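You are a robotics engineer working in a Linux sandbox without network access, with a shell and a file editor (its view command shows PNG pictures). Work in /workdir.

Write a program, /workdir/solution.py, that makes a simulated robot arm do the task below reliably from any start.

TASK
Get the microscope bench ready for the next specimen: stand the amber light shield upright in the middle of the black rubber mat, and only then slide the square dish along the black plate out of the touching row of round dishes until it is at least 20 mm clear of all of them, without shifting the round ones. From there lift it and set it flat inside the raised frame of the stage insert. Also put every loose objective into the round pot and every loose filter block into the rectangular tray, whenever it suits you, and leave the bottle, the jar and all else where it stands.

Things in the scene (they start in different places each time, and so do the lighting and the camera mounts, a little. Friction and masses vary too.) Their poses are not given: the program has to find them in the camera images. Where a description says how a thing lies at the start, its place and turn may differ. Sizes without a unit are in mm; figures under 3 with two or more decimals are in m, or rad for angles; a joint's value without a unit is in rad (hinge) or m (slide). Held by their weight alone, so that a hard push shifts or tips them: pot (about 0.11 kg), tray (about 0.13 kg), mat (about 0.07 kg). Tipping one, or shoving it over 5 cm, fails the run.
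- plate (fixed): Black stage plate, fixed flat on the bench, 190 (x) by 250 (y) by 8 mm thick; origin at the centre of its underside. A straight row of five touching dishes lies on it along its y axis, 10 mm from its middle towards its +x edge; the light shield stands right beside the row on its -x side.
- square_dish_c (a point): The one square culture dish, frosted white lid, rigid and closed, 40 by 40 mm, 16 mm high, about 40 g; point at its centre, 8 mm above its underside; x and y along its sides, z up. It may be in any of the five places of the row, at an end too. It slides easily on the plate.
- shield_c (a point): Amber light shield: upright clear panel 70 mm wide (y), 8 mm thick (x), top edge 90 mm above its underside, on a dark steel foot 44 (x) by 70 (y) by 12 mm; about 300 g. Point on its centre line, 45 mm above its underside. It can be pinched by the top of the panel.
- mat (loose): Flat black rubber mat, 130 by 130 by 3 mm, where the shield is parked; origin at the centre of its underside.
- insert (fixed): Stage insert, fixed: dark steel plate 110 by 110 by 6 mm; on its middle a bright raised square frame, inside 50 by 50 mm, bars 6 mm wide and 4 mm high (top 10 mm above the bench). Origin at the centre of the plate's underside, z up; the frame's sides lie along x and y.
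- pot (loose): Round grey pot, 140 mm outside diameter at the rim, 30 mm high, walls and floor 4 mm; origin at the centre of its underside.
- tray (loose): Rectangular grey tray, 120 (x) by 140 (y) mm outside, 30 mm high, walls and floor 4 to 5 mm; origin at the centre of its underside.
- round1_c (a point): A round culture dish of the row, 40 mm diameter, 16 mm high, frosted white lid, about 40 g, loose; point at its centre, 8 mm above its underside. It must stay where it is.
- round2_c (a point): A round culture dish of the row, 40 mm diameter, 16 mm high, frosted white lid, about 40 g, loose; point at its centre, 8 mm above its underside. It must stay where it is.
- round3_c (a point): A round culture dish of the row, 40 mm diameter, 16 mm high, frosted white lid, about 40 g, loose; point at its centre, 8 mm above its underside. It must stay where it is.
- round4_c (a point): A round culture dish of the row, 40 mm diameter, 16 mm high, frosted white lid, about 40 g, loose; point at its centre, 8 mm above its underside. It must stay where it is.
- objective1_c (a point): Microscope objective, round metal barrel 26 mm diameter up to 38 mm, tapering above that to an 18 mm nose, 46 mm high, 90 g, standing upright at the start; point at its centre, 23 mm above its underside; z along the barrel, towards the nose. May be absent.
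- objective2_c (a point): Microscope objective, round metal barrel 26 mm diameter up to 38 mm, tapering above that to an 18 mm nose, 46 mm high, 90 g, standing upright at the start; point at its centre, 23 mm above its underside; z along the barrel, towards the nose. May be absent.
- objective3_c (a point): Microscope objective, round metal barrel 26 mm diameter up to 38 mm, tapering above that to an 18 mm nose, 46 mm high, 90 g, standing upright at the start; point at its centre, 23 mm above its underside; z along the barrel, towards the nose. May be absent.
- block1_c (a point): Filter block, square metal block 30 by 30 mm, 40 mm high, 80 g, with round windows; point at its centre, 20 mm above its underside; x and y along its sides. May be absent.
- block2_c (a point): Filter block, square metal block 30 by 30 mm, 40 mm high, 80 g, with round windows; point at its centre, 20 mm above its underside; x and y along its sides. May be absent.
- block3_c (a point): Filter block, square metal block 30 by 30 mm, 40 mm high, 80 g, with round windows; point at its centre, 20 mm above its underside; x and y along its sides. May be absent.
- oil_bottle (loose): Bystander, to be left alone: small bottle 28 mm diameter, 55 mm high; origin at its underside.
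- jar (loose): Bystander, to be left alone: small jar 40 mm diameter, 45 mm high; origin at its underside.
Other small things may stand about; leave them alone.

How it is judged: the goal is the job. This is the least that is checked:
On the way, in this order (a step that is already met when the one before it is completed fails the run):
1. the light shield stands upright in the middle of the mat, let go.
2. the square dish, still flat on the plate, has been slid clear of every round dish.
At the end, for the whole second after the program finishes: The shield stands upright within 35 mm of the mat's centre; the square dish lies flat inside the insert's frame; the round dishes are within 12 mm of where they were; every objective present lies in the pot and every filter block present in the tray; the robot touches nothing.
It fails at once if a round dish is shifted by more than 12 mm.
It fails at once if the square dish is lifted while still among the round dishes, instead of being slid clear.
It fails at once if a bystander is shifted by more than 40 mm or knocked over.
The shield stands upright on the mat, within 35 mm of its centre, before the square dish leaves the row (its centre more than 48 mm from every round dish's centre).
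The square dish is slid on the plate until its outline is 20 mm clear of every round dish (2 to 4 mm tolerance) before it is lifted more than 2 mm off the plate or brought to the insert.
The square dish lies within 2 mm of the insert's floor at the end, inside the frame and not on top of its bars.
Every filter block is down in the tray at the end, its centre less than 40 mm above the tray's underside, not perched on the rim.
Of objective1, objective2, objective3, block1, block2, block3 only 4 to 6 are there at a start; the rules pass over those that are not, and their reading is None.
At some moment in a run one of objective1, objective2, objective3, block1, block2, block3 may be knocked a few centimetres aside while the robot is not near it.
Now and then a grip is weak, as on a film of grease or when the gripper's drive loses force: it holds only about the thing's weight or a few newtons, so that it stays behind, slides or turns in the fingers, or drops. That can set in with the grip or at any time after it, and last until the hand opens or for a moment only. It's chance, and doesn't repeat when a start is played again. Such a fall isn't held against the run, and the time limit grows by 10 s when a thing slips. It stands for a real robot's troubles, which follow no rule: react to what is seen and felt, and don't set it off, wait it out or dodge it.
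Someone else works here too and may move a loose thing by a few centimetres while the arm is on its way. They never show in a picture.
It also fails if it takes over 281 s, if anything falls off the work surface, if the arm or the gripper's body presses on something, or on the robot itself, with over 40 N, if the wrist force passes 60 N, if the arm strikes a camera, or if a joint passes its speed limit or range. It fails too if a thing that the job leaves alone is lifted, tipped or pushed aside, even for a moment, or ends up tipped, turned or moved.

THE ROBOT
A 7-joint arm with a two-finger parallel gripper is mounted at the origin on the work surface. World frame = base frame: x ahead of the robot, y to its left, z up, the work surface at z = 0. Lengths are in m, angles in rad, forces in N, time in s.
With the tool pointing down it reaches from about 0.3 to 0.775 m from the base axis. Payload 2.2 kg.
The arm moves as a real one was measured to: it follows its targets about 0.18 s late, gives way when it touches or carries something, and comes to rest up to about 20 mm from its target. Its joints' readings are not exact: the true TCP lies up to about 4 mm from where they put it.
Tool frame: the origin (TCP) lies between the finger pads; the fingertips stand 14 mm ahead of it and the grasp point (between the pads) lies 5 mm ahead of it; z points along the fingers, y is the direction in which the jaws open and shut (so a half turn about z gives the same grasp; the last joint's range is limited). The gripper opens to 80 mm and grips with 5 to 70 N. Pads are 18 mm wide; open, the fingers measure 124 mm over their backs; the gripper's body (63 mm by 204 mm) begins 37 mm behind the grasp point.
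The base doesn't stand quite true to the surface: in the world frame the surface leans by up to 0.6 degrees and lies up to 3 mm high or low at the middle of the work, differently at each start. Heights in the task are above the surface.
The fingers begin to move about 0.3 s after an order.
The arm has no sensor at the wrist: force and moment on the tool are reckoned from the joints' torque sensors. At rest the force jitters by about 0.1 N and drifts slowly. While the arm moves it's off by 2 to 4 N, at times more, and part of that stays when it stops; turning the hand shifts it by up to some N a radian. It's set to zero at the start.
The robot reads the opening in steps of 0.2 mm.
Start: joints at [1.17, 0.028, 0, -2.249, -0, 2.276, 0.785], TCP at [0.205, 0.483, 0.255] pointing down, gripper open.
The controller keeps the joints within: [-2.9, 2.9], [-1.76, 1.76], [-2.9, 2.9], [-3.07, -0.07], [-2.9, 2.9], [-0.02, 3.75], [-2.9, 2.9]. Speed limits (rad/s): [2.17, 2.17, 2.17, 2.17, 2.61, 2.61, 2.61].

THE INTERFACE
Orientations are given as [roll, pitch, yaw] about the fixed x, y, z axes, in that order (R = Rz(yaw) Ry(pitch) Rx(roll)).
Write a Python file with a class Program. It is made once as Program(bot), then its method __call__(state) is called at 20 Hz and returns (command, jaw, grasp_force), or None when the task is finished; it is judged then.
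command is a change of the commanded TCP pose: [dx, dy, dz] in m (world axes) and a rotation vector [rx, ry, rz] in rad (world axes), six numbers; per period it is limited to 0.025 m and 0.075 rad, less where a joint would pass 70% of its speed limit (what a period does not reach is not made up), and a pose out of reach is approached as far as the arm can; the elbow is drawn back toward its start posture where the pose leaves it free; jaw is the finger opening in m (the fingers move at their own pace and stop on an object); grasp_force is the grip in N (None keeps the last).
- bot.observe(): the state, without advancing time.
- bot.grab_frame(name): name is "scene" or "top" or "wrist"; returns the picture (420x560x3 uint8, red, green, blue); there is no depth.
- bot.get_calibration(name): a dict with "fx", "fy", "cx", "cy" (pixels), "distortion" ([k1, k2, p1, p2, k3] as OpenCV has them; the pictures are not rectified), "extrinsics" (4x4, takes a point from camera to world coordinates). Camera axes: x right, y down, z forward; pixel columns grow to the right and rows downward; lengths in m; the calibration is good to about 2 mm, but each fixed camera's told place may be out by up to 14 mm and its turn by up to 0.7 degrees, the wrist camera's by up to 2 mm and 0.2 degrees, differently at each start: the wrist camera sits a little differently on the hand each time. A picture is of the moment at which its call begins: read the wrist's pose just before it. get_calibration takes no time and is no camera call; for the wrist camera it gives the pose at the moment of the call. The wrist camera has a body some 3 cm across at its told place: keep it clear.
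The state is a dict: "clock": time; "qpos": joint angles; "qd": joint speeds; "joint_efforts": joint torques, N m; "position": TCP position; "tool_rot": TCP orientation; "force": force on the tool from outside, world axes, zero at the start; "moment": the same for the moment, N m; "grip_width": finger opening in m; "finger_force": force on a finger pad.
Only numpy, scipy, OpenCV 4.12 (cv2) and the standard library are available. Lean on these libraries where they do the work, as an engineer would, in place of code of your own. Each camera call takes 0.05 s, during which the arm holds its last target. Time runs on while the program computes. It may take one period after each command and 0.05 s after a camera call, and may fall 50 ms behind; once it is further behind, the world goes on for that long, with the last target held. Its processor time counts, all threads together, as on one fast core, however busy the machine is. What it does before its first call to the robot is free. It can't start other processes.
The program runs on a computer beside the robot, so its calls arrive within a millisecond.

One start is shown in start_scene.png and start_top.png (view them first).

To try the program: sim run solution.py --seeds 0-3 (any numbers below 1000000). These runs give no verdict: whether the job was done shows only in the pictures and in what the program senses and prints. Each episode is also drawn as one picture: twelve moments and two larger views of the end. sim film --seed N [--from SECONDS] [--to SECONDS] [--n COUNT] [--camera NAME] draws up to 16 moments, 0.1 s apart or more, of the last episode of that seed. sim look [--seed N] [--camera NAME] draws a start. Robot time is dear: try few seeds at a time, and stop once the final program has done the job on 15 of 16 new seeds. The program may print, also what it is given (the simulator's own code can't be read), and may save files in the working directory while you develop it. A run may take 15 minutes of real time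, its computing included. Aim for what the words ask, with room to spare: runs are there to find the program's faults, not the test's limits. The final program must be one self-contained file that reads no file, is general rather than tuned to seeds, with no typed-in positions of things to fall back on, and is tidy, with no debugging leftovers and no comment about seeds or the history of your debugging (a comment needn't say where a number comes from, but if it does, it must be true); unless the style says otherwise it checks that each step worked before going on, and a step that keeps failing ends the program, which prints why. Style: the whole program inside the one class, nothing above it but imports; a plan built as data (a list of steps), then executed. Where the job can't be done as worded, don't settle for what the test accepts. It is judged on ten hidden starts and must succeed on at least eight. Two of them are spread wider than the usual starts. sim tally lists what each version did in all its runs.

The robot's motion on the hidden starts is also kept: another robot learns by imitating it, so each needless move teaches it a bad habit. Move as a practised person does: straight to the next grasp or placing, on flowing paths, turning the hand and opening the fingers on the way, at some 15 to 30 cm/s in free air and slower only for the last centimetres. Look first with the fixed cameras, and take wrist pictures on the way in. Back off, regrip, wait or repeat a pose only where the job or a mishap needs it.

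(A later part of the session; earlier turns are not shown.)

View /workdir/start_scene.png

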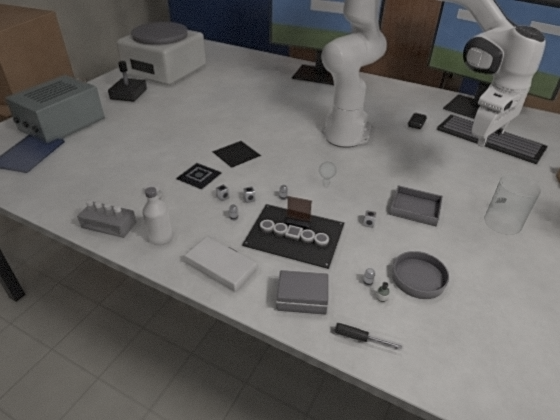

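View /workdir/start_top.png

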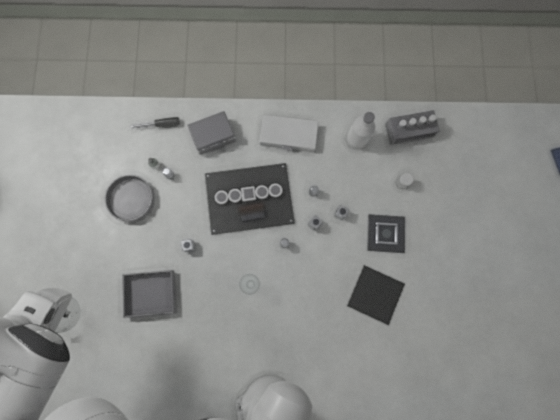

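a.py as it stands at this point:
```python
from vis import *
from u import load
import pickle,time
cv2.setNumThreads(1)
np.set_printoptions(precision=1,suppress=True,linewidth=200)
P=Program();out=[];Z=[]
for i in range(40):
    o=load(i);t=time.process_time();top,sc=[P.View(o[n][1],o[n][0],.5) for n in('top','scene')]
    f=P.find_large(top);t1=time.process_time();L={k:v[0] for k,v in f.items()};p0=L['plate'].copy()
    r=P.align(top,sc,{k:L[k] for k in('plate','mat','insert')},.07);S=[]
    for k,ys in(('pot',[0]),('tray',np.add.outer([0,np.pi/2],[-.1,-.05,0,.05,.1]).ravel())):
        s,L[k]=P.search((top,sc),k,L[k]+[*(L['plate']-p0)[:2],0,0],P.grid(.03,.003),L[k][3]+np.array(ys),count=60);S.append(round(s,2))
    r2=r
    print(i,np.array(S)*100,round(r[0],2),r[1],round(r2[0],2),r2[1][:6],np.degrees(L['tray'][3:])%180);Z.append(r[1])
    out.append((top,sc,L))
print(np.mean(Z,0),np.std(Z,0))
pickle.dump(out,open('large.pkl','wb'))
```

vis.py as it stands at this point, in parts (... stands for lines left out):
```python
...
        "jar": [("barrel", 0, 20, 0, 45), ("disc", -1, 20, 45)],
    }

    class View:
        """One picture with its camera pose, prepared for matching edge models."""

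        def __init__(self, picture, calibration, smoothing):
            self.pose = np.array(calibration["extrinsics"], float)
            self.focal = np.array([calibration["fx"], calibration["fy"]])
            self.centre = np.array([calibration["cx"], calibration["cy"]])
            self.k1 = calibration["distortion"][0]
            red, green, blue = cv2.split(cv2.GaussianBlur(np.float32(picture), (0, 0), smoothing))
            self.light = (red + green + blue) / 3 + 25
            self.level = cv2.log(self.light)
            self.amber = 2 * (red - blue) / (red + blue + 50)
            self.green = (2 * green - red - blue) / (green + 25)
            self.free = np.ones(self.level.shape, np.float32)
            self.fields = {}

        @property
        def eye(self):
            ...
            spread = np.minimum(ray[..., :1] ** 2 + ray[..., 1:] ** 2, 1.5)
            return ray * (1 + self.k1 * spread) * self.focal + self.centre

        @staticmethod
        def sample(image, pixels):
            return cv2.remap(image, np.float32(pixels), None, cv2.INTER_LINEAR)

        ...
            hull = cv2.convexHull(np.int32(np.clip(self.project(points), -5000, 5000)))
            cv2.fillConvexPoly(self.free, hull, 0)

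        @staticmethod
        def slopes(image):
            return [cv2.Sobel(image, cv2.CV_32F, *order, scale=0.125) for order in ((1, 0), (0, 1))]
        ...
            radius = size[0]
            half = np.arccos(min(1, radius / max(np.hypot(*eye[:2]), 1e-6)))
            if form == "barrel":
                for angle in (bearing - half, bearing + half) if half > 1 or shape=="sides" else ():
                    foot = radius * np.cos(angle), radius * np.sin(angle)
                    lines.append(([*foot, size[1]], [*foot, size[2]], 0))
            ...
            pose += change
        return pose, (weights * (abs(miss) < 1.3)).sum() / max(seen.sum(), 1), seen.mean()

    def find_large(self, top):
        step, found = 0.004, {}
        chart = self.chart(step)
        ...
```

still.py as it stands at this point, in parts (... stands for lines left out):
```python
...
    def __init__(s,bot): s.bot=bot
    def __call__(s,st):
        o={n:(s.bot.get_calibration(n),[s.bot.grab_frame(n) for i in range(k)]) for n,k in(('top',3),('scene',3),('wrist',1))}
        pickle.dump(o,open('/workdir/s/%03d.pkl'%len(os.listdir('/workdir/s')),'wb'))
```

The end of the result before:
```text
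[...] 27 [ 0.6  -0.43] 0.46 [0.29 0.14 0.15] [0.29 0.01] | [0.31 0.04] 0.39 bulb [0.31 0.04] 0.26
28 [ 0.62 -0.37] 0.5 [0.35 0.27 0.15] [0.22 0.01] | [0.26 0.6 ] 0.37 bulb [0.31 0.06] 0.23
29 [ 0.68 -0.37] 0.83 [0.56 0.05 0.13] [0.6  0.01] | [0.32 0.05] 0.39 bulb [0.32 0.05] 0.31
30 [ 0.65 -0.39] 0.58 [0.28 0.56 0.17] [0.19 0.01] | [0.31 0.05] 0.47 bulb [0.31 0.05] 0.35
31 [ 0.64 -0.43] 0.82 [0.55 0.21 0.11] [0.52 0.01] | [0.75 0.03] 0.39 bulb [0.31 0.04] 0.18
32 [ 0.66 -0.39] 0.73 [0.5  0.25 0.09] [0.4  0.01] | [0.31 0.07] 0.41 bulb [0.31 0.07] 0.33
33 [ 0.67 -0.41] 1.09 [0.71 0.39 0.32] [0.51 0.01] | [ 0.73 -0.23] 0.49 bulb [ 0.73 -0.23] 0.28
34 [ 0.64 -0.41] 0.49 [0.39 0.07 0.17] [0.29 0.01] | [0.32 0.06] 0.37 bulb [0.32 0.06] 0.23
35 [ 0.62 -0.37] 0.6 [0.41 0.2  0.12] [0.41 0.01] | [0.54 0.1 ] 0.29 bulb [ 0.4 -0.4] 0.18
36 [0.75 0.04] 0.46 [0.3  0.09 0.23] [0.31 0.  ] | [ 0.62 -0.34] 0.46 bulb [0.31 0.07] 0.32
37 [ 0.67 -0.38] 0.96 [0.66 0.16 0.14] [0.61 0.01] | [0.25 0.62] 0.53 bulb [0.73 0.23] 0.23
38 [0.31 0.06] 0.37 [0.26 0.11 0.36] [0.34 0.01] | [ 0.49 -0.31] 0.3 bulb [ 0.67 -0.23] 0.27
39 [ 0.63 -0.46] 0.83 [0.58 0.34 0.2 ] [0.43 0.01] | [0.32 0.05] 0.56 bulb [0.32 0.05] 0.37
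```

```bash
cd /workdir; python3 - <<'E'
v=open('vis.py').read()
def part(a,b): return v[v.index(a):v.index(b)]
view=part('    class View:','    @staticmethod\n    def turn')
geom=part('    @staticmethod\n    def turn','    def find_large').replace(' or shape=="sides"','')
head='''import itertools

import cv2
import numpy as np
from scipy import fft
from scipy.optimize import least_squares
from scipy.spatial.transform import Rotation


class Program:
    """Readies the microscope bench: shield to mat, parts to pot and tray, square dish to insert.

    The fixed cameras survey the bench once and the plan is built from that survey. On the way to
    each grasp or placing the wrist camera refits an edge model of the target. A pose is
    (x, y, z, yaw): of the underside for a thing, of the TCP for the hand, which always points down.
    """

    # Edge models in mm, z up from the underside. Each entry is (form, shade, sizes); shade is
    # +1 where the picture is brighter outside the edge, -1 where inside, 0 where it may be either.
    # rect: x, y, height; box (all visible edges) and slab (outline only): x, y, bottom, top;
    # disc and band (its near half): radius, height; barrel (its two sides): radius, bottom, top.
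    SHAPES = {
        "plate": [("slab", 1, 190, 250, 0, 8)],
        "mat": [("slab", 1, 130, 130, 0, 3)],
        "insert": [("slab", 0, 110, 110, 0, 6), ("rect", -1, 62, 62, 10), ("rect", 1, 50, 50, 10)],
        "pot": [("disc", 1, 70, 30), ("disc", 1, 66, 30)],
        "tray": [("slab", 1, 120, 140, 0, 30), ("rect", 1, 111, 131, 30)],
        "shield": [("rect", 0, 44, 70, 12), ("box", 0, 8, 70, 12, 90)],
        "dish": [("rect", -1, 39.2, 39.2, 16), ("rect", 1, 30, 30, 16)],
        "round": [("disc", -1, 19.7, 16), ("disc", 1, 15, 16)],
        "objective": [("disc", 0, 8.5, 46), ("band", 0, 13, 30.5), ("band", -1, 13, 11), ("barrel", 0, 13, 2, 38)],
        "block": [("box", 0, 29, 29, 0, 40), ("disc", 1, 10, 40)],
        "lying block": [("box", 0, 39, 29, 0, 30)],
        "jar": [("disc", 0, 20, 45), ("barrel", 0, 20, 0, 45), ("band", 0, 20, 0)],
        "lid": [("disc", -1, 20, 45)],
        "nose": [("disc", -1, 8, 46)],
        "silhouette": [("disc", 0, 9, 46), ("barrel", 0, 13, 2, 38), ("band", 0, 13, 10), ("band", 0, 13, 0)],
    }
    # Length, width and height in m, and the turn after which the thing looks the same (0: round).
    BULK = {
        "plate": (0.190, 0.250, 0.008, np.pi), "mat": (0.130, 0.130, 0.003, np.pi / 2),
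        "insert": (0.110, 0.110, 0.010, np.pi / 2), "pot": (0.140, 0.140, 0.030, 0),
        "tray": (0.120, 0.140, 0.030, np.pi), "shield": (0.044, 0.070, 0.090, np.pi),
        "dish": (0.040, 0.040, 0.016, np.pi / 2), "round": (0.040, 0.040, 0.016, 0),
        "objective": (0.026, 0.026, 0.046, 0), "lying objective": (0.046, 0.026, 0.026, 2 * np.pi),
        "block": (0.030, 0.030, 0.040, np.pi / 2), "lying block": (0.040, 0.030, 0.030, np.pi),
        "bottle": (0.028, 0.028, 0.055, 0), "jar": (0.040, 0.040, 0.045, 0),
    }
    # Height of the surface that things rest on.
    FLOORS = {"plate": 0.008, "mat": 0.003, "insert": 0.006, "pot": 0.004, "tray": 0.004}
    # Gripped width, TCP height above the underside, grip force, and the step between usable hand yaws.
    GRIPS = {
        "shield": (0.008, 0.070, 50, np.pi), "dish": (0.040, 0.0205, 30, np.pi / 2),
        "objective": (0.026, 0.031, 30, np.pi / 12), "lying objective": (0.026, 0.020, 30, np.pi),
        "block": (0.030, 0.031, 30, np.pi / 2), "lying block": (0.030, 0.024, 30, np.pi),
    }
    HOMES = {"shield": "mat", "objective": "pot", "block": "tray", "dish": "insert"}

    PERIOD = 0.05
    FINGERTIP = 0.014
    HEADROOM = 0.022
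    CLUTTER_HEIGHT = 0.11
    ATTEMPTS = 5
    # Modified Denavit-Hartenberg rows (a, d, alpha) of the arm, the last one up to the TCP.
    LINKS = [(0, 0.333, 0), (0, 0, -90), (0, 0.316, 90), (0.0825, 0, 90), (-0.0825, 0.384, -90),
             (0, 0, 90), (0.088, 0.2054, 90)]
    # How far each joint's target is put ahead to overcome its friction, and its largest step per period.
    STICTION = np.array([2.6, 5.3, 1.3, 3.9, 11.7, 8.3, 12.9]) / 1000
    JOINT_STEP = np.array([0.064] * 4 + [0.078] * 3)

    class Setback(Exception):
        """A step did not work; the message says why."""

    class Thing:
        """What is known of one thing on the bench."""

        def __init__(self, kind, pose, doubtful=False):
            self.kind = self.shape = kind
            self.pose = np.array(pose, float)
            self.doubtful = doubtful
            self.lost = False
            self.seen_at = -np.inf
            self.misses = 0

'''
plan='''    # ---------------------------------------------------------------- the plan

    def __init__(self, bot):
        cv2.setNumThreads(1)
        self.bot = bot
        self.things, self.heights, self.clutter = [], {}, np.zeros((0, 3))
        self.load, self.grip = None, np.zeros(4)
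        self.jaw, self.force = 0.08, 30
        self.looked_at = -np.inf
        self.state = None
        self.script = self.work()

    def __call__(self, state):
        self.state = state
        command = next(self.script, None)
        return None if command is None else (command, self.jaw, self.force)

    def work(self):
        try:
            self.survey()
            yield np.zeros(6)
            self.start_servo()
            for _ in range(3):
                plan = self.make_plan()
                if not plan:
                    return
                for thing, home in plan:
                    yield from self.execute(thing, home)
                yield from self.retire()
                self.review()
            if self.make_plan():
                raise self.Setback("things keep turning up out of place")
        except self.Setback as setback:
            print("Stopped:", setback)

    def make_plan(self):
        """The steps still to do, as (thing, where it goes): shield first, dish last, short trips between."""
        steps = [(thing, self.the(self.HOMES[thing.kind])) for thing in self.things
                 if thing.kind in self.HOMES and not self.at_home(thing)]
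        first, last = ([step for step in steps if step[0].kind == kind] for kind in ("shield", "dish"))
        doubtful = [step for step in steps if step[0].doubtful]
        parts = [step for step in steps if step not in first + doubtful + last]

        def empty_travel(plan):
            starts = [self.aim] + [home.pose for _, home in plan]
            return sum(self.apart(start, thing.pose) for start, (thing, _) in zip(starts, plan))

        return min((first + list(order) + doubtful + last for order in itertools.permutations(parts)),
                   key=empty_travel)

    def execute(self, thing, home):
        """Carries out one step, and tries again from wherever the thing is after a setback."""
        for _ in range(self.ATTEMPTS):
            try:
                if thing.lost:
                    yield from self.relocate(thing)
                if thing not in self.things or self.at_home(thing):
                    return
                if self.load is None:
                    yield from self.pick(thing)
                    if thing.kind == "dish":
                        yield from self.slide_clear(thing)
                yield from self.place(thing, home)
                return
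            except self.Setback as setback:
                reason = f"{thing.kind} to {home.kind}: {setback}"
                print(f"Setback at {self.state['clock']:.1f} s,", reason)
                if home.lost:
                    self.resurvey(home)
        raise self.Setback(f"no success in {self.ATTEMPTS} attempts, {reason}")

    def the(self, kind):
        return next(thing for thing in self.things if thing.kind == kind)

    def at_home(self, thing):
        home = self.the(self.HOMES[thing.kind])
        if thing.lost or thing is self.load:
            return False
        if thing.kind == "shield":
            return self.apart(thing.pose, home.pose) < 0.02
        if thing.kind == "dish":
            corners = self.outline(thing)[:, :2] - home.pose[:2]
            return abs(corners @ self.turn(home.pose[3])[:2, :2]).max() < 0.0255
        return self.outside(home, thing.pose[:2]) < -0.014

    # ---------------------------------------------------------------- the steps

    def pick(self, thing):
        width, height, self.force, step = self.GRIPS[thing.shape]
        in_row = thing.kind == "dish" and self.row_gap(thing.pose) < 0.024
        if in_row and not self.at_home(self.the("shield")):
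            raise self.Setback("the shield is not on the mat")
        across = np.pi / 2 if in_row or thing.kind == "shield" else 0
        yaws = across + np.arange(0, 2 * np.pi - 0.01, np.pi if in_row else step)

        def options():
            return [(*thing.pose[:2], thing.pose[2] + height, thing.pose[3] + yaw, width + extra)
                    for yaw in yaws for extra in (0.028, 0.016)]

        yield from self.travel(thing, options, 0.15)
        pushes = []
        while self.hand[2] > self.goal[2] + 0.004 or self.apart(self.hand, self.goal) > 0.003:
            if self.touching(pushes, 9) or len(pushes) > 60:
                thing.lost = True
                raise self.Setback("the fingers met something on the way down")
            yield self.steer(self.goal, 0.13, 0.2)
        self.jaw, widths = 0.0, []
        while len(widths) < 10 or np.ptp(widths[-3:]) > 0.0005 or (len(widths) < 40 and widths[-1] > width + 0.005):
            widths.append(self.state["grip_width"])
            yield self.steer(self.goal, 0.05, 0.2) if widths[-1] > width + 0.004 else self.hold()
        if abs(widths[-1] - width) > 0.005:
            thing.lost = True
            raise self.Setback(f"the fingers closed to {1000 * widths[-1]:.0f} mm")
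        self.load = thing
        self.grip = np.array([0, 0, thing.pose[2] - self.hand[2], np.round(
            (thing.pose[3] - self.hand[3]) / (np.pi / 2)) * np.pi / 2])

    def slide_clear(self, dish):
        """Draws the gripped dish out of the row, pressing it lightly on the plate."""
        if self.row_gap(dish.pose) >= 0.024:
            return
        away = -self.turn(self.the("plate").pose[3])[:, 0]
        length = next(d for d in np.arange(0, 0.12, 0.001) if self.row_gap(self.hand[:3] + d * away) > 0.031)
        end = self.aim + [*(length * away[:2]), 0, 0]
        deadline = self.state["clock"] + 5
        while self.row_gap(self.hand) < 0.027:
            if self.state["clock"] > deadline:
                yield from self.let_go()
                raise self.Setback("the dish does not slide")
            self.check_load()
            yield self.steer(end, 0.07, 0.2, press=0.010)
        self.grip[2] = dish.pose[2] - self.hand[2]

    def place(self, thing, home):
        width = self.GRIPS[thing.shape][0]
        if home.kind == "pot":
            spots = [self.turn(angle) @ [0.032, 0, 0] for angle in np.radians(np.arange(0, 360, 30))]
        elif home.kind == "tray":
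            spots = [[x, y, 0] for x in (0, -0.02, 0.02) for y in (-0.04, 0, 0.04)]
        else:
            spots = [[0, 0, 0]]
        yaws = np.radians(np.arange(0, 360, 90 if home.kind in ("insert", "tray") else 15))

        def options():
            frame = self.turn(home.pose[3])
            floor = home.pose[:3] + [0, 0, self.FLOORS[home.kind]]
            yaws_of_hand = home.pose[3] + yaws - self.grip[3]
            return [(*(floor + frame @ spot - self.turn(yaw) @ self.grip[:3]), yaw, width + 0.014)
                    for yaw in yaws_of_hand for spot in spots]

        yield from self.travel(home, options, 0.11)
        below, pushes, waited = self.goal - [0, 0, 0.003, 0], [], 0
        while not self.touching(pushes, 4) and self.hand[2] > below[2] + 0.0005 and waited < 8:
            waited += self.aim[2] < below[2] + 0.001
            self.check_load()
            yield self.steer(below, 0.09, 0.12)
        yield from self.let_go()
        if not self.at_home(thing):
            raise self.Setback("it is not in place after letting go")

    def let_go(self):
        """Opens the fingers, rises clear of the thing and looks where it stands."""
        thing, self.load = self.load, None
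        thing.pose = self.held_pose()
        thing.pose[2] = self.support(thing.pose)
        width = self.GRIPS[thing.shape][0]
        self.jaw = width + 0.014
        for _ in range(30):
            yield self.hold()
            if self.state["grip_width"] > width + 0.006:
                break
        top = thing.pose[2] + self.BULK[thing.shape][2] + self.FINGERTIP
        above = np.array([*self.hand[:2], top + 0.06, self.aim[3]])
        for rise in (0.004, 0.025, 0.05):
            while self.hand[2] < top + rise:
                yield self.steer(above, 0.2)
            if self.sight(self.wrist_view(), thing, 0.02):
                return
        thing.lost = True

    def retire(self):
        """Ends with the hand raised and at rest."""
        above = np.array([*self.aim[:2], max(self.aim[2], 0.14), self.aim[3]])
        while self.hand[2] < above[2] - 0.005:
            yield self.steer(above, 0.2)

    def relocate(self, thing):
        """Finds a thing that fell or was moved: near the hand first, then where the bench has changed."""
        self.jaw = 0.08
        spots = [thing.pose[:2].copy()]
        for tries in range(4):
            if tries == 1:
                spots += self.changes()
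            if tries >= len(spots):
                break
            thing.pose[:2] = spots[tries]
            self.goal = np.array([*spots[tries], 0.17, self.usable_yaw(self.aim[3], spots[tries])])
            self.goal[:2] *= np.clip(np.hypot(*spots[tries]), 0.32, 0.74) / np.hypot(*spots[tries])
            while np.linalg.norm(self.hand[:3] - self.goal[:3]) > 0.025:
                yield self.fly(self.goal, 0.17)
            for _ in range(2):
                if self.rediscover(self.wrist_view(), thing):
                    return
                yield self.steer(self.goal)
            if thing.doubtful:
                self.dismiss(thing)
                return
        raise self.Setback("it cannot be found")

    def check_load(self):
        if self.load and self.state["grip_width"] < self.GRIPS[self.load.shape][0] - 0.005:
            thing, self.load = self.load, None
            thing.pose, thing.lost = self.held_pose(), True
            raise self.Setback("it slipped from the fingers")

    def touching(self, pushes, limit):
        """Whether the upward force has risen by `limit` above its earlier readings in `pushes`."""
        pushes.append(self.state["force"][2])
        return len(pushes) > 3 and pushes[-1] - np.median(pushes[:-2]) > limit

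    def held_pose(self):
        return self.hand + [*(self.turn(self.hand[3]) @ self.grip[:3]), self.grip[3]]

    def row_gap(self, pose):
        """Distance from the outline of a square dish at this place to the nearest round dish."""
        rounds = np.array([thing.pose[:2] for thing in self.things if thing.kind == "round"])
        local = abs((rounds - pose[:2]) @ self.turn(self.the("plate").pose[3])[:2, :2])
        return np.linalg.norm(np.maximum(local - 0.02, 0), axis=1).min() - 0.02

    # ---------------------------------------------------------------- paths

    def travel(self, target, options, cruise):
        """Flies to the best of the options, watching the target, until committed to the last centimetres."""
        start = self.state["clock"]
        target.misses, confirmed, choice = 0, False, self.choose(options(), None, target)
        while True:
            self.check_load()
            *goal, opening = options()[choice]
            self.goal = np.array([*goal[:3], self.usable_yaw(goal[3], goal)])
            if self.load is None and self.apart(self.aim, self.goal) < 0.25:
                self.jaw = opening
            tip = self.grip[2] if self.load else -self.FINGERTIP
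            brink = target.pose[2] + self.BULK[target.shape][2] - tip + 0.012
            miss = max(self.apart(self.aim, self.goal), self.apart(self.hand, self.goal) - 0.002,
                       0.06 * abs(self.aim[3] - self.goal[3]))
            lined_up = confirmed and miss < 0.004 and (self.load or self.state["grip_width"] > opening - 0.004)
            if lined_up and self.aim[2] < max(brink, self.goal[2] + 0.03):
                return
            if target.misses >= 4 or self.state["clock"] > start + 15:
                target.lost = True
                raise self.Setback(f"the {target.kind} is not where it was expected")
            yield self.steer(self.goal, 0.14, 0.25) if lined_up else self.fly(self.goal, cruise, miss)
            if self.state["clock"] > self.looked_at + 0.27:
                before = target.pose.copy()
                if self.watch(target):
                    confirmed = miss < 0.06 and self.apart(before, target.pose) < 0.006
                    if miss > 0.015 or not confirmed:
                        choice = self.choose(options(), choice, target)
                elif target.misses > 1:
                    confirmed = False
                elif miss < 0.004 and not confirmed:
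                    target.misses += 1
                if target not in self.things:
                    raise self.Setback("it is not a part")

    def fly(self, goal, cruise, miss=np.inf):
        """One period of an arc: up clear of what is in the way, across, and down towards the goal."""
        length = self.apart(self.aim, goal)
        shares = np.linspace(0, 1, 2 + int(max(length, 0.1 * abs(goal[3] - self.aim[3])) / 0.015))
        path = self.aim + np.outer(shares, goal - self.aim)
        gaps, tops = self.hand_gaps(path, max(self.jaw, self.state["grip_width"]), self.obstacles())
        safe = np.where(gaps < 0.02, tops, 0).max(axis=(1, 2), initial=0)
        hover = max(safe[-1], goal[2] - 0.005) + self.HEADROOM if np.isfinite(miss) else goal[2]
        height = max(safe.max() + self.HEADROOM, min(hover + 0.7 * miss, max(cruise, hover + 0.03 * np.isfinite(miss))))
        blocked = shares[safe + 0.003 > self.aim[2]]
        reach = max(0, blocked[0] - shares[1]) if len(blocked) else 1
        waypoint = self.aim + reach * (goal - self.aim)
        return self.steer([*waypoint[:2], height, waypoint[3]])

    def choose(self, options, previous, target):
        """Index of the hand pose and opening with room to spare and little turning."""
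        options = np.array(options)
        options[:, 3] = [self.usable_yaw(option[3], option) for option in options]
        cost = 0.004 * abs(options[:, 3] - self.aim[3]) - 0.1 * options[:, 4]
        cost += 0.003 * np.maximum(abs(options[:, 3] - np.arctan2(options[:, 1], options[:, 0]) - 0.8) - 1.8, 0)
        if target.kind == "tray":
            local = abs((options[:, :2] - target.pose[:2]) @ self.turn(target.pose[3])[:2, :2])
            cost += 0.1 * (local[:, 0] - local[:, 1])
        known = self.obstacles(None if self.load else target, clutter=False)
        for points, weight in ((known, 1), (self.clutter, 0.5)):
            for opening in np.unique(options[:, 4]):
                same = options[:, 4] == opening
                gaps, tops = self.hand_gaps(options[same], opening, points)
                room = np.maximum(gaps, options[same, 2, None, None] - tops).min(axis=(1, 2), initial=1)
                cost[same] += weight * (np.maximum(0.014 - room, 0) + 2 * np.maximum(0.006 - room, 0))
        if previous is not None:
            cost[previous] -= 0.004
        return cost.argmin()

    def usable_yaw(self, yaw, place):
        """The equivalent yaw that leaves the last joint nearest the middle of its range."""
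        middle = np.arctan2(place[1], place[0]) + np.pi / 4
        return middle + self.wrap(yaw - middle, 2 * np.pi)

    def hand_gaps(self, poses, opening, points):
        """Horizontal gap from each part of the hand to each point, and the TCP height that just clears it."""
        half = opening / 2
        # Centre x, y, half sizes x, y and underside, from the TCP: fingers, body, camera.
        parts = [(0, side * (half + thick / 2), 0.011, thick / 2, bottom)
                 for side in (-1, 1) for thick, bottom in ((0.014, -self.FINGERTIP), (0.022, 0.006))]
        parts += [(0, 0, 0.032, 0.102, 0.032), (0.066, 0.007, 0.02, 0.02, 0.058)]
        if self.load:
            sizes = abs(self.turn(self.grip[3])[:2, :2]) @ self.BULK[self.load.shape][:2] / 2
            parts.append((0, 0, *sizes, self.grip[2]))
        parts = np.array(parts, np.float32)
        low, high = poses[:, :2].min(axis=0) - 0.13, poses[:, :2].max(axis=0) + 0.13
        points = points[((points[:, :2] > low) & (points[:, :2] < high)).all(axis=1)]
        offsets = (points[:, 0] + 1j * points[:, 1]) - (poses[:, :1] + 1j * poses[:, 1:2])
        local = np.complex64(offsets * np.exp(-1j * poses[:, 3:4]))[..., None]
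        x, y = abs(local.real - parts[:, 0]) - parts[:, 2], abs(local.imag - parts[:, 1]) - parts[:, 3]
        gaps = np.hypot(np.maximum(x, 0), np.maximum(y, 0)) + np.minimum(np.maximum(x, y), 0)
        return gaps, np.float32(points[:, 2:] - parts[:, 4])

    def obstacles(self, ignored=None, clutter=True):
        """Points along the top edges of everything that stands up from the bench."""
        outlines = [self.outline(thing) for thing in self.things
                    if thing not in (self.load, ignored) and self.BULK[thing.shape][2] > 0.012]
        return np.vstack(outlines + [self.clutter] * clutter)

    def outline(self, thing):
        length, width, height, period = self.BULK[thing.shape]
        wall = 0.004 if thing.kind in ("pot", "tray") else 0
        angles = np.linspace(0, 2 * np.pi, 48 if wall else 16, endpoint=False)
        ring = np.c_[np.cos(angles), np.sin(angles), np.zeros(len(angles))]
        if period:
            ring /= abs(ring).max(axis=1, keepdims=True)
        ring = ring * [length / 2 - wall, width / 2 - wall, 0] + [0, 0, height]
        return thing.pose[:3] + ring @ self.turn(thing.pose[3]).T

    def outside(self, thing, places):
        """How far places lie outside the thing's footprint; negative inside."""
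        length, width, _, period = self.BULK[thing.shape]
        local = (places[..., :2] - thing.pose[:2]) @ self.turn(thing.pose[3])[:2, :2]
        if not period:
            return np.linalg.norm(local, axis=-1) - length / 2
        return (abs(local) - [length / 2, width / 2]).max(axis=-1)

    # ---------------------------------------------------------------- servo

    @property
    def hand(self):
        yaw = self.aim[3] + self.wrap(self.state["tool_rot"][2] - self.aim[3], 2 * np.pi)
        return np.array([*self.state["position"], yaw])

    def start_servo(self):
        self.aim = np.array([*self.state["position"], self.state["tool_rot"][2]])
        self.goal, self.velocity = self.aim.copy(), np.zeros(4)
        self.sent = self.aim[:3].copy(), self.pointing_down(self.aim[3])
        self.trail = [(self.state["clock"], *self.aim)]
        self.error, self.error_sum, self.pressed = np.zeros(6), np.zeros(6), 0.0

    def hold(self):
        """Keeps the last target, with the aim at rest where the hand is."""
        self.aim[2], self.velocity = self.hand[2], np.zeros(4)
        self.trail = [(self.state["clock"] + self.PERIOD, *self.aim)]
        return np.zeros(6)

    def steer(self, goal, speed=0.27, braking=0.4, press=0.0):
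        """Moves the aim smoothly towards the goal; returns the command that keeps the arm on the aim."""
        def approach(offset, limit, deceleration):
            distance, ease = np.linalg.norm(offset) + 1e-9, 0.1 * deceleration
            return offset / distance * min(limit, np.sqrt(2 * deceleration * distance + ease ** 2) - ease)

        now = self.state["clock"]
        for _ in range(int(np.clip(round((now + self.PERIOD - self.trail[-1][0]) / self.PERIOD), 1, 2))):
            offset = goal - self.aim
            wanted = np.r_[approach(offset[:2], speed, braking), approach(offset[2], min(speed, 0.22), braking)]
            change = wanted / max(1, np.linalg.norm(wanted) / speed) - self.velocity[:3]
            self.velocity[:3] += change / max(1, np.linalg.norm(change) / (0.8 * self.PERIOD))
            self.velocity[3] += np.clip(approach(offset[3], 1.05, 2.0) - self.velocity[3], -0.15, 0.15)
            self.aim = self.aim + self.velocity * self.PERIOD
        self.trail = self.trail[-8:] + [(now + self.PERIOD, *self.aim)]
        times, *trail = np.transpose(self.trail)
        due = [np.interp(now - 0.12, times, values) for values in trail]
        twist = self.pointing_down(due[3]) * Rotation.from_euler("xyz", self.state["tool_rot"]).inv()
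        error = np.r_[due[:3] - self.state["position"], twist.as_rotvec()]
        if press:
            error[2] = 0
        self.pressed += np.clip(press - self.pressed, -0.004, 0.004)
        scale = np.array([1, 1, 1, 3, 3, 3])
        self.error_sum += 3.7 * self.PERIOD * np.clip(error, -0.004 * scale, 0.004 * scale)
        self.error_sum = np.clip(self.error_sum, -0.02 * scale, 0.02 * scale)

        joints, axes = self.skeleton()
        jacobian = np.vstack([np.cross(axes, joints[-1] - joints).T, axes.T])
        inverse = np.linalg.pinv(jacobian)
        motion = np.r_[self.velocity[:3], 0, 0, self.velocity[3]]
        lead = (0.06 * motion + 0.22 * error + (error - self.error) + self.error_sum
                + jacobian @ (self.STICTION * np.tanh(inverse @ (motion + 3 * error) / 0.008)))
        self.error = error
        position, rotation = self.sent
        turning = Rotation.from_rotvec(lead[3:]) * self.pointing_down(self.aim[3]) * rotation.inv()
        command = np.r_[self.aim[:3] + lead[:3] - [0, 0, self.pressed] - position, turning.as_rotvec()]
        command /= max(1, np.linalg.norm(command[:3]) / 0.0249, np.linalg.norm(command[3:]) / 0.0749,
                       (abs(inverse @ command) / self.JOINT_STEP).max())
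        self.sent = position + command[:3], Rotation.from_rotvec(command[3:]) * rotation
        return command

    def skeleton(self):
        """A point on each joint's axis, the last one the TCP, and the directions of the axes."""
        frame, frames = np.eye(4), []
        for (a, d, alpha), angle in zip(self.LINKS, self.state["qpos"]):
            link = np.eye(4)
            tilt = Rotation.from_euler("x", alpha, degrees=True).as_matrix()
            link[:3, :3], link[:3, 3] = tilt @ self.turn(angle), tilt @ [a, 0, d]
            frame = frame @ link
            frames.append(frame)
        return np.array(frames)[:, :3, 3], np.array(frames)[:, :3, 2]

    @staticmethod
    def pointing_down(yaw):
        return Rotation.from_euler("xyz", [np.pi, 0, yaw])

    # ---------------------------------------------------------------- wrist camera

    def wrist_view(self):
        self.state = self.bot.observe()
        self.looked_at = self.state["clock"]
        calibration = self.bot.get_calibration("wrist")
        view = self.View(calibration)
        view.expose(self.bot.grab_frame("wrist"), 0.8)
        tool, half = Rotation.from_euler("xyz", self.state["tool_rot"]), self.state["grip_width"] / 2
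        for side in (-1, 1):
            corners = [(x, side * (half + y), z) for x in (-0.013, 0.013)
                       for y, z in ((-0.003, 0.016), (0.016, 0.016), (-0.003, -0.035), (0.03, -0.035))]
            view.hide(self.state["position"] + tool.apply(corners))
        return view

    def in_view(self, view, thing):
        """Share of the thing's edges that fall in the free part of the picture."""
        pixels = view.project(self.edges(thing.shape, thing.pose, view.eye, 24)[0])
        return view.sample(view.free, pixels[None]).mean()

    def watch(self, target):
        """Takes a wrist picture if the target or a doubtful part is in view. True if the target was found."""
        preview = self.View(self.bot.get_calibration("wrist"))
        dish = self.the("dish")
        if not any(self.in_view(preview, thing) > (0.9 if thing.doubtful else 0.55)
                   for thing in self.things if thing is target or thing.doubtful):
            return False
        view = self.wrist_view()
        if self.load:
            self.check_grip(view)
        if dish.seen_at < 0:
            self.register(view, dish)
        found = self.sight(view, target, 0.06)
        others = [thing for thing in self.things if thing not in (target, self.load) and not thing.lost
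                  and thing.kind not in ("bottle", "jar") and thing.seen_at < self.looked_at - 2
                  and self.in_view(view, thing) > (0.5 if thing.kind == "plate" else 0.9)]
        for thing in sorted(others, key=lambda other: (not other.doubtful, other.seen_at))[:2]:
            self.sight(view, thing, 0.03 if thing.kind in ("objective", "block") else 0.009)
        for thing in self.things[:]:
            if thing.doubtful and thing.misses >= 3:
                self.dismiss(thing)
        return found

    def dismiss(self, thing):
        """Strikes a false sighting off the list, but keeps clear of whatever stands there."""
        self.things.remove(thing)
        self.things.append(self.Thing("jar", thing.pose))

    def register(self, view, dish):
        """Shifts the survey and the fixed cameras by what the wrist camera shows them to be out."""
        before = dish.pose.copy()
        if self.in_view(view, dish) > 0.9 and self.sight(view, dish, 0.035):
            shift = (dish.pose - before)[:2]
            for thing in self.things:
                if thing.seen_at < 0:
                    thing.pose[:2] += shift
            for fixed in self.fixed.values():
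                fixed.pose[:2, 3] += shift
            self.clutter[:, :2] += shift

    def check_grip(self, view):
        """Measures how the dish or the shield sits in the fingers, and hides the load from other fits."""
        load = self.load
        if load.kind in ("dish", "shield"):
            fits = [self.refine(view, load.shape, self.held_pose() - [0, 0, drop, 0], (8, 4, 2), 0.002)
                    for drop in ((0, 0.006) if load.kind == "shield" else (0,))]
            pose, met, _ = max(fits, key=lambda fit: fit[1])
            if met > 0.6:
                self.grip = np.r_[(pose - self.hand)[:3] @ self.turn(self.hand[3]), pose[3] - self.hand[3]]
        pose = self.held_pose()
        length, width, height, _ = self.BULK[load.shape]
        bodies = [(length, width, 0.012), (0.008, width, height)] if load.kind == "shield" else [(length, width, height)]
        for x, y, z in np.add(bodies, 0.003):
            corners = np.array(list(itertools.product((-x / 2, x / 2), (-y / 2, y / 2), (-0.003, z))))
            view.hide(pose[:3] + corners @ self.turn(pose[3]).T)

    def match(self, view, thing, shape, reach, span):
        """Best fit of a shape within `reach` and `span` of the thing's pose: (quality, pose)."""
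        length, width, _, period = self.BULK[shape]
        large = width > 0.1
        shifts = self.grid(reach, 0.003)
        for other in self.things:
            if other not in (thing, self.load) and not other.lost and not large and other.kind not in self.FLOORS:
                shifts = shifts[self.outside(other, thing.pose[:2] + shifts) > 0.004]
        if not len(shifts):
            return 0, thing.pose
        step = min(0.2, 0.006 / max(length, width))
        count = int(min(span, period / 2) / step)
        start = thing.pose.copy()
        start[2] = self.bench(start) if large else self.support(start)
        depth = view.eye[2] - start[2] - self.BULK[shape][2] / 2
        shrink = int(np.clip(round(0.0017 * view.focal[0] / depth), 2, 5))
        table = np.array([self.scores(view, shape, start + [0, 0, 0, step * k], shifts, shrink)
                          for k in range(-count, count + 1)])
        scores, best = table.max(axis=0) - np.hypot(*shifts.T), (0, start)
        for _ in range(1 if large else 3):
            j = scores.argmax()
            pose = start + [*shifts[j], 0, step * (table[:, j].argmax() - count)]
            if not large:
                pose[2] = self.support(pose)
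            pose = self.search([view], shape, pose, self.grid(0.003, 0.001), pose[3:], shrink=2, count=70)[1]
            pose, met, seen = self.refine(view, shape, pose, z_doubt=0.004 if large else 0.0015)
            if not period:
                pose[3] = start[3]
            quality = (met + self.scores(view, shape, pose, np.zeros((1, 2)), 1, 70)[0]) / 2
            if seen > (0.4 if large else 0.6) and quality > best[0]:
                best = quality, pose
            scores[np.hypot(*(shifts - shifts[j]).T) < 0.007] = -1
            if best[0] > 0.7:
                break
        return best

    def sight(self, view, thing, reach):
        """Updates the thing from a wrist picture. True if it was found."""
        share = self.in_view(view, thing)
        if share < 0.4:
            return False
        quality, pose = self.match(view, thing, thing.shape, reach, 0.1 if reach < 0.01 else 0.8 if self.BULK[thing.shape][1] < 0.1 else 0.25)
        if quality < 0.5:
            thing.misses += share > 0.85
            return False
        self.accept(thing, pose)
        return True

    def accept(self, thing, pose):
        if thing.kind in ("pot", "tray", "mat") and self.apart(pose, thing.pose) > 0.008:
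            for rider in self.things:
                if self.HOMES.get(rider.kind) == thing.kind and self.at_home(rider):
                    rider.pose[:2] += (pose - thing.pose)[:2]
        if thing.kind in self.FLOORS:
            self.heights[thing.kind] = pose[:3]
        thing.pose, thing.seen_at = pose, self.looked_at
        thing.misses, thing.doubtful, thing.lost = 0, False, False

    def rediscover(self, view, thing):
        """Searches widely for the thing in every way that it can rest."""
        shapes = [shape for shape in (thing.kind, "lying " + thing.kind) if shape in self.BULK]
        fits = {shape: self.match(view, thing, shape, 0.1, np.pi) for shape in shapes}
        shape = max(fits, key=lambda name: fits[name][0])
        if fits[shape][0] < 0.5:
            return False
        thing.shape = shape
        self.accept(thing, fits[shape][1])
        return True

    def bench(self, place):
        """Height of the bench, from a plane through the heights measured so far."""
        points = np.reshape(list(self.heights.values()), (-1, 3))
        basis = np.c_[np.ones(len(points)), points[:, :2] - place[:2]]
        return np.linalg.solve(basis.T @ basis + np.diag([0.05, 0.01, 0.01]), basis.T @ points[:, 2])[0]

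    def support(self, place):
        """Height of whatever a thing at this place would rest on."""
        for thing in self.things:
            if thing.kind in self.FLOORS and self.outside(thing, place) < 0:
                return self.bench(place) + self.FLOORS[thing.kind]
        return self.bench(place)

    # ---------------------------------------------------------------- fixed cameras

    def fixed_view(self, name, earlier=None):
        view = self.View(self.bot.get_calibration(name))
        view.expose(np.mean([self.bot.grab_frame(name) for _ in range(3)], axis=0), 0.5)
        if earlier:
            view.pose = earlier.pose
        joints, _ = self.skeleton()
        wrist = joints[-1] + [0, 0, 0.07]
        ball = np.array([self.turn(a) @ [1, 0, z] for a in np.arange(12) * np.pi / 6 for z in (-0.7, 0.7)])
        for a, b, radius in ((joints[0] * [1, 1, 0], joints[0], 0.11), (joints[0], joints[2], 0.1),
                             (joints[3], joints[4], 0.1), (joints[4], wrist, 0.115)):
            view.hide(np.vstack([a + radius * ball, b + radius * ball]))
        return view

    def survey(self):
        self.fixed = {name: self.fixed_view(name) for name in ("top", "scene")}
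        views = top, scene = tuple(self.fixed.values())
        for kind in ("plate", "mat", "insert", "pot", "tray"):
            self.things.append(self.Thing(kind, self.find_large(top, kind)))
        plate = self.the("plate")
        before = plate.pose.copy()
        self.align(top, scene, {kind: self.the(kind).pose for kind in ("plate", "mat", "insert")})
        for kind, turns in (("pot", [0]), ("tray", np.add.outer([0, np.pi / 2], np.linspace(-0.1, 0.1, 5)).ravel())):
            thing = self.the(kind)
            thing.pose[:2] += (plate.pose - before)[:2]
            thing.pose = self.search(views, kind, thing.pose, self.grid(0.03, 0.003), thing.pose[3] + turns, count=60)[1]

        frame = self.turn(plate.pose[3])
        row = [plate.pose + [*(frame @ [0.01, 0.04 * k, 0.008]), 0] for k in range(-2, 3)]
        fits = [{shape: self.search([top], shape, pose, self.grid(0.004, 0.001), pose[3:], count=60)
                 for shape in ("dish", "round")} for pose in row]
        square = np.argmax([fit["dish"][0] - fit["round"][0] for fit in fits])
        for index, fit in enumerate(fits):
            kind = "dish" if index == square else "round"
            self.things.append(self.Thing(kind, fit[kind][1]))
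        beside = row[square] + [*(frame @ [-0.052, 0, 0]), 0]
        shield = self.search(views, "shield", beside, self.grid(0.04, 0.002), beside[3] + np.linspace(-0.2, 0.2, 9), count=80)[1]
        self.things.append(self.Thing("shield", shield))
        self.find_small(top, scene, True)
        self.find_clutter(top)

    def find_large(self, top, kind):
        """Pose of a large thing, by correlating its outline with a map of the bench from the top camera."""
        step, (_, _, height, period) = 0.004, self.BULK[kind]
        chart = self.chart(step)
        vacant = abs(np.linalg.norm(chart, axis=2) - 0.53) < 0.25
        for other in self.things:
            if other.kind in self.FLOORS and other.kind != kind:
                vacant &= self.outside(other, chart) > 0.045
        level = top.sample(top.level, top.project(chart + [0, 0, 0.85 * height]))
        field = cv2.GaussianBlur(top.directions(level, 0 * level, 0.04), (0, 0), 0.7)
        spectra = fft.rfft2(field.transpose(2, 0, 1))
        darkness = np.median(level) - cv2.blur(cv2.dilate(level, np.ones((9, 9))), (15, 15))
        best = (-1,)
        for yaw in np.arange(-period / 2, period / 2 + 0.01, 0.1):
            points, directions, shades = self.edges(kind, [0, 0, 0, yaw], np.array([0, 0, 1]), 200)
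            template = np.zeros(field.shape, np.float32)
            np.add.at(template, tuple(np.int32(np.round(-points[:, :2] / step)).T),
                      self.pattern(directions[:, :2] * [-1, 1], shades) / len(points))
            score = fft.irfft2((spectra * fft.rfft2(template.transpose(2, 0, 1))).sum(axis=0), level.shape)
            score = vacant * (score + (0.6 * darkness if kind == "mat" else 0))
            cell = np.unravel_index(score.argmax(), score.shape)
            best = max(best, (score[cell], *chart[cell], yaw))
        if best[0] < 0.3:
            raise self.Setback(f"the {kind} cannot be seen")
        return self.refine(top, kind, best[1:], (2, 2, 1.5), z_doubt=1e-5)[0]

    def align(self, top, scene, flat):
        """Adjusts both fixed cameras, and the poses of the flat things, until all agree."""
        views, told, poses = (top, scene), (top.pose.copy(), scene.pose.copy()), list(flat.values())
        plate = flat["plate"]
        shift = self.search([scene], "plate", plate, self.grid(0.07, 0.005), plate[3:], shrink=2)[1] - plate
        sightings = [(pose.copy(), self.search([scene], shape, pose + shift, self.grid(0.026, 0.002), pose[3:])[1])
                     for shape, pose in flat.items()]

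        def misses(values):
            for view, pose, own in zip(views, told, values[:12].reshape(2, 6)):
                view.pose[:3, :3] = Rotation.from_rotvec(own[3:]).as_matrix() @ pose[:3, :3]
                view.pose[:3, 3] = pose[:3, 3] + own[:3]
            for pose, own in zip(poses, values[12:].reshape(-1, 3)):
                pose[[0, 1, 3]] = own
            return np.concatenate([values[:12] / 0.01] + [
                weights * ((view.project(pose[:3] + local @ self.turn(pose[3]).T) * normals).sum(axis=1) - edge)
                for view, pose, local, normals, edge, weights in matches])

        solution = np.r_[np.zeros(12), np.ravel([pose[[0, 1, 3]] for pose in poses])]
        for reach in (2.5, 1.5):
            matches = []
            for (shape, pose), pair in zip(flat.items(), sightings):
                for view, seen in zip(views, pair):
                    points, pixels, normals, offsets, weights, _ = self.nearest_edges(view, shape, seen, reach)
                    matches.append((view, pose, (points - seen[:3]) @ self.turn(seen[3]), normals,
                                    (pixels * normals).sum(axis=1) + offsets, weights))
            solution = least_squares(misses, solution, loss="soft_l1", x_scale=0.01, max_nfev=8).x
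            misses(solution)
            sightings = [(pose, pose) for pose in poses]

    def cues(self, top, scene, places):
        """Evidence for a bottle, a block, an objective and a jar at each of some neighbouring places."""
        middle = np.array([*places[:, :2].mean(axis=0), 0, 0])

        def ring(view, radius, height, count, half=np.pi, image=None):
            angles = np.arctan2(*(view.eye - middle[:3])[1::-1]) + half * np.linspace(-1, 1, 2 * count + 1)[1::2]
            circle = np.c_[radius * np.cos(angles), radius * np.sin(angles), np.full(count, height)] / 1000
            return view.sample(view.level if image is None else image, view.project(places[:, None] + circle))

        def edge(view, shape, count=36):
            return self.scores(view, shape, middle, places[:, :2] - middle[:2], count=count)

        def dark_foot(view):
            above, foot, below = (ring(view, r, z, 7, 1.5) for r, z in ((7, 11), (13, 4), (20, 0)))
            return np.tanh((np.minimum(above, below) - foot) / 0.06).clip(-0.3, 1).mean(axis=1)

        window = np.percentile(ring(top, 13, 40, 12), 15, axis=1) - ring(top, 5, 40, 5).max(axis=1)
        green = ring(top, 8, 38, 6, image=top.green).mean(axis=1) + 0.1 * window.clip(-0.3, 0)
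        objective = (0.9 * dark_foot(top) + 1.15 * dark_foot(scene) + 1.1 * edge(top, "nose", 14)
                     + 1.1 * edge(top, "silhouette") + 2.5 * edge(scene, "silhouette"))
        mottling = np.hstack([ring(top, 6, 45, 4), ring(top, 14, 45, 10)]).std(axis=1)
        jar = edge(top, "jar") + 0.5 * edge(top, "lid") + 0.5 * edge(scene, "jar") - 10 * mottling
        return np.c_[green, window, objective, jar]

    def find_small(self, top, scene, first):
        """Adds the small things that stand on the bare bench and are not yet known."""
        chart = self.chart(0.0025)
        detail = top.sample(cv2.blur(np.hypot(*top.slopes(top.level)), (9, 9)) * top.free,
                            top.project(chart + [0, 0, 0.025]))
        places = chart[(detail > 0.012) & (chart[..., 0] > 0.2) & (chart[..., 0] < 0.77)]
        places = places[abs(np.hypot(*places[:, :2].T) - 0.58) < 0.3]
        for thing in self.things:
            places = places[self.outside(thing, places) > 0.015]
        tiles = (places[:, :2] // 0.075) @ [100, 1]
        cues = np.zeros((len(places), 4))
        for tile in np.unique(tiles):
            cues[tiles == tile] = self.cues(top, scene, places[tiles == tile])
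        vacant = np.ones(len(places), bool)
        reachable = (np.hypot(*places[:, :2].T) < 0.775) & (places[:, 0] < 0.745)
        # Kind, its cue, the least evidence, how many there can be, and whether the find needs confirming.
        rounds = [("bottle", 0, np.median(cues[:, 0]) + 0.025, 1, False), ("block", 1, 0.23, 3, False),
                  ("objective", 2, 2.5, 3, False), ("jar", 3, 0.4, 2, False),
                  ("objective", 2, 1.7, 3, True), ("block", 1, 0.17, 3, True)]
        for kind, cue, least, most, doubtful in rounds:
            while sum(thing.kind == kind for thing in self.things) < most and (first or not doubtful):
                scores = np.where(vacant & (reachable | (kind not in self.HOMES)), cues[:, cue], -1)
                if scores.max(initial=-1) < least:
                    break
                pose = np.array([*places[scores.argmax()], 0])
                if kind == "block":
                    pose = self.search((top, scene), kind, pose, self.grid(0.003, 0.0015), np.radians(np.arange(0, 90, 6)))[1]
                self.things.append(self.Thing(kind, pose, doubtful or not first))
                self.things[-1].score = scores.max()
                vacant &= np.linalg.norm(places - pose[:3], axis=1) > 0.038

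    def find_clutter(self, top):
        """Takes whatever else shows detail from above, glass included, for a tall obstacle."""
        chart = self.chart(0.008)
        detail = cv2.blur(abs(top.detail()), (7, 7)) * top.free
        marked = top.sample(detail, top.project(chart + [0, 0, 0.04])) > 0.007
        for thing in self.things:
            marked &= self.outside(thing, chart) > 0.02 + self.BULK[thing.shape][2]
        marked = cv2.morphologyEx(np.uint8(marked), cv2.MORPH_OPEN, np.ones((3, 3))) > 0
        self.clutter = chart[::2, ::2][marked[::2, ::2]] + [0, 0, self.CLUTTER_HEIGHT]

    def changes(self):
        """The three likeliest places where something has appeared since the survey."""
        chart = self.chart(0.005)
        evidence = []
        for name, earlier in self.fixed.items():
            view = self.fixed_view(name, earlier)
            new = cv2.blur(np.minimum(abs(view.detail()), abs(view.detail() - earlier.detail())), (7, 7))
            pixels = view.project(chart + [0, 0, 0.018])
            evidence.append(np.where(view.sample(view.free, pixels) > 0.99, view.sample(new, pixels), np.nan))
        scores = np.nan_to_num(np.fmin(*evidence)) * (abs(np.linalg.norm(chart, axis=2) - 0.53) < 0.28)
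        for thing in self.things:
            if thing.kind not in self.FLOORS and not thing.lost:
                scores[self.outside(thing, chart) < 0.015] = 0
        spots = []
        while len(spots) < 3 and scores.max() > 0.008:
            spots.append(chart[np.unravel_index(scores.argmax(), scores.shape)][:2])
            scores[np.linalg.norm(chart[..., :2] - spots[-1], axis=2) < 0.07] = 0
        return spots

    def resurvey(self, thing):
        """Looks for a displaced mat or container with the fixed cameras."""
        views = [self.fixed_view(name, earlier) for name, earlier in self.fixed.items()]
        turns = np.linspace(-0.4, 0.4, 11) * bool(self.BULK[thing.shape][3])
        thing.pose = self.search(views, thing.shape, thing.pose, self.grid(0.1, 0.003), thing.pose[3] + turns)[1]
        thing.lost = False

    def review(self):
        """Checks with the fixed cameras that no part has been left on the bench."""
        self.find_small(*(self.fixed_view(name, earlier) for name, earlier in self.fixed.items()), False)

    # ---------------------------------------------------------------- edge models

    @staticmethod
    def apart(a, b):
        return np.hypot(a[0] - b[0], a[1] - b[1])

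    @staticmethod
    def wrap(angle, period):
        return (angle + period / 2) % period - period / 2

'''
view=view.replace('def __init__(self, picture, calibration, smoothing):','def __init__(self, calibration):')
view=view.replace('''            red, green, blue = cv2.split(''','''            self.free = np.ones((420, 560), np.float32)
            self.fields = {}

        def expose(self, picture, smoothing):
            red, green, blue = cv2.split(''').replace('''            self.free = np.ones(self.level.shape, np.float32)
            self.fields = {}
''','''
        def detail(self):
            return self.level - cv2.GaussianBlur(self.level, (0, 0), 2)
''')
open('solution.py','w').write(head+view+plan+geom.rstrip()+'\n')
E
cat > off.py <<'E'
import sys,time,pickle,numpy as np,cv2
from solution import Program
np.set_printoptions(precision=2,suppress=True,linewidth=200)
class Bot:
    def __init__(s,i): s.o=pickle.load(open('/workdir/s/%03d.pkl'%i,'rb'));s.k=0
    def get_calibration(s,n): return s.o[n][0]
    def grab_frame(s,n): s.k+=1;return s.o[n][1][s.k%len(s.o[n][1])]
T=[]
for i in range(int(sys.argv[1]),int(sys.argv[2])):
    P=Program(Bot(i));P.state={'qpos':np.array([1.17,.028,0,-2.249,0,2.276,.785])};t=time.process_time();P.survey()
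    pl=P.the('plate');sh=P.the('shield');d=P.the('dish')
    print(i,round(time.process_time()-t,2),' '.join(f"{t.kind[:3]}{'?'*t.doubtful}{getattr(t,'score',0):.2f}" for t in P.things[11:]),'shield',(sh.pose-d.pose)[:3]@P.turn(pl.pose[3])*1000,round(np.degrees(sh.pose[3]-pl.pose[3])),len(P.clutter))
    top=P.fixed['top'];im=cv2.cvtColor(np.uint8((top.light*190/np.median(top.light[120:300])).clip(0,255)),cv2.COLOR_GRAY2BGR);im=cv2.resize(im,None,fx=1.3,fy=1.3)
    col=dict(objective=(0,0,255),block=(255,0,0),jar=(0,200,200),bottle=(0,160,0),dish=(255,0,255))
    for t in P.things: cv2.polylines(im,[np.int32(top.project(P.outline(t))*1.3*16)],True,(0,128,255) if t.doubtful else col.get(t.kind,(0,255,0)),1,cv2.LINE_AA,4)
    for p in top.project(P.clutter*[1,1,0]+[0,0,.04]):cv2.circle(im,np.int32(p*1.3),1,(255,255,0),-1)
    T.append(im[120:430,60:660])
while len(T)%18:T.append(T[0]*0)
for k in range(len(T)//18):cv2.imwrite(f'o{k}.png',np.vstack([np.hstack(T[j:j+3]) for j in range(k*18,k*18+18,3)]))
E
OMP_NUM_THREADS=1 python3 off.py 0 40
```

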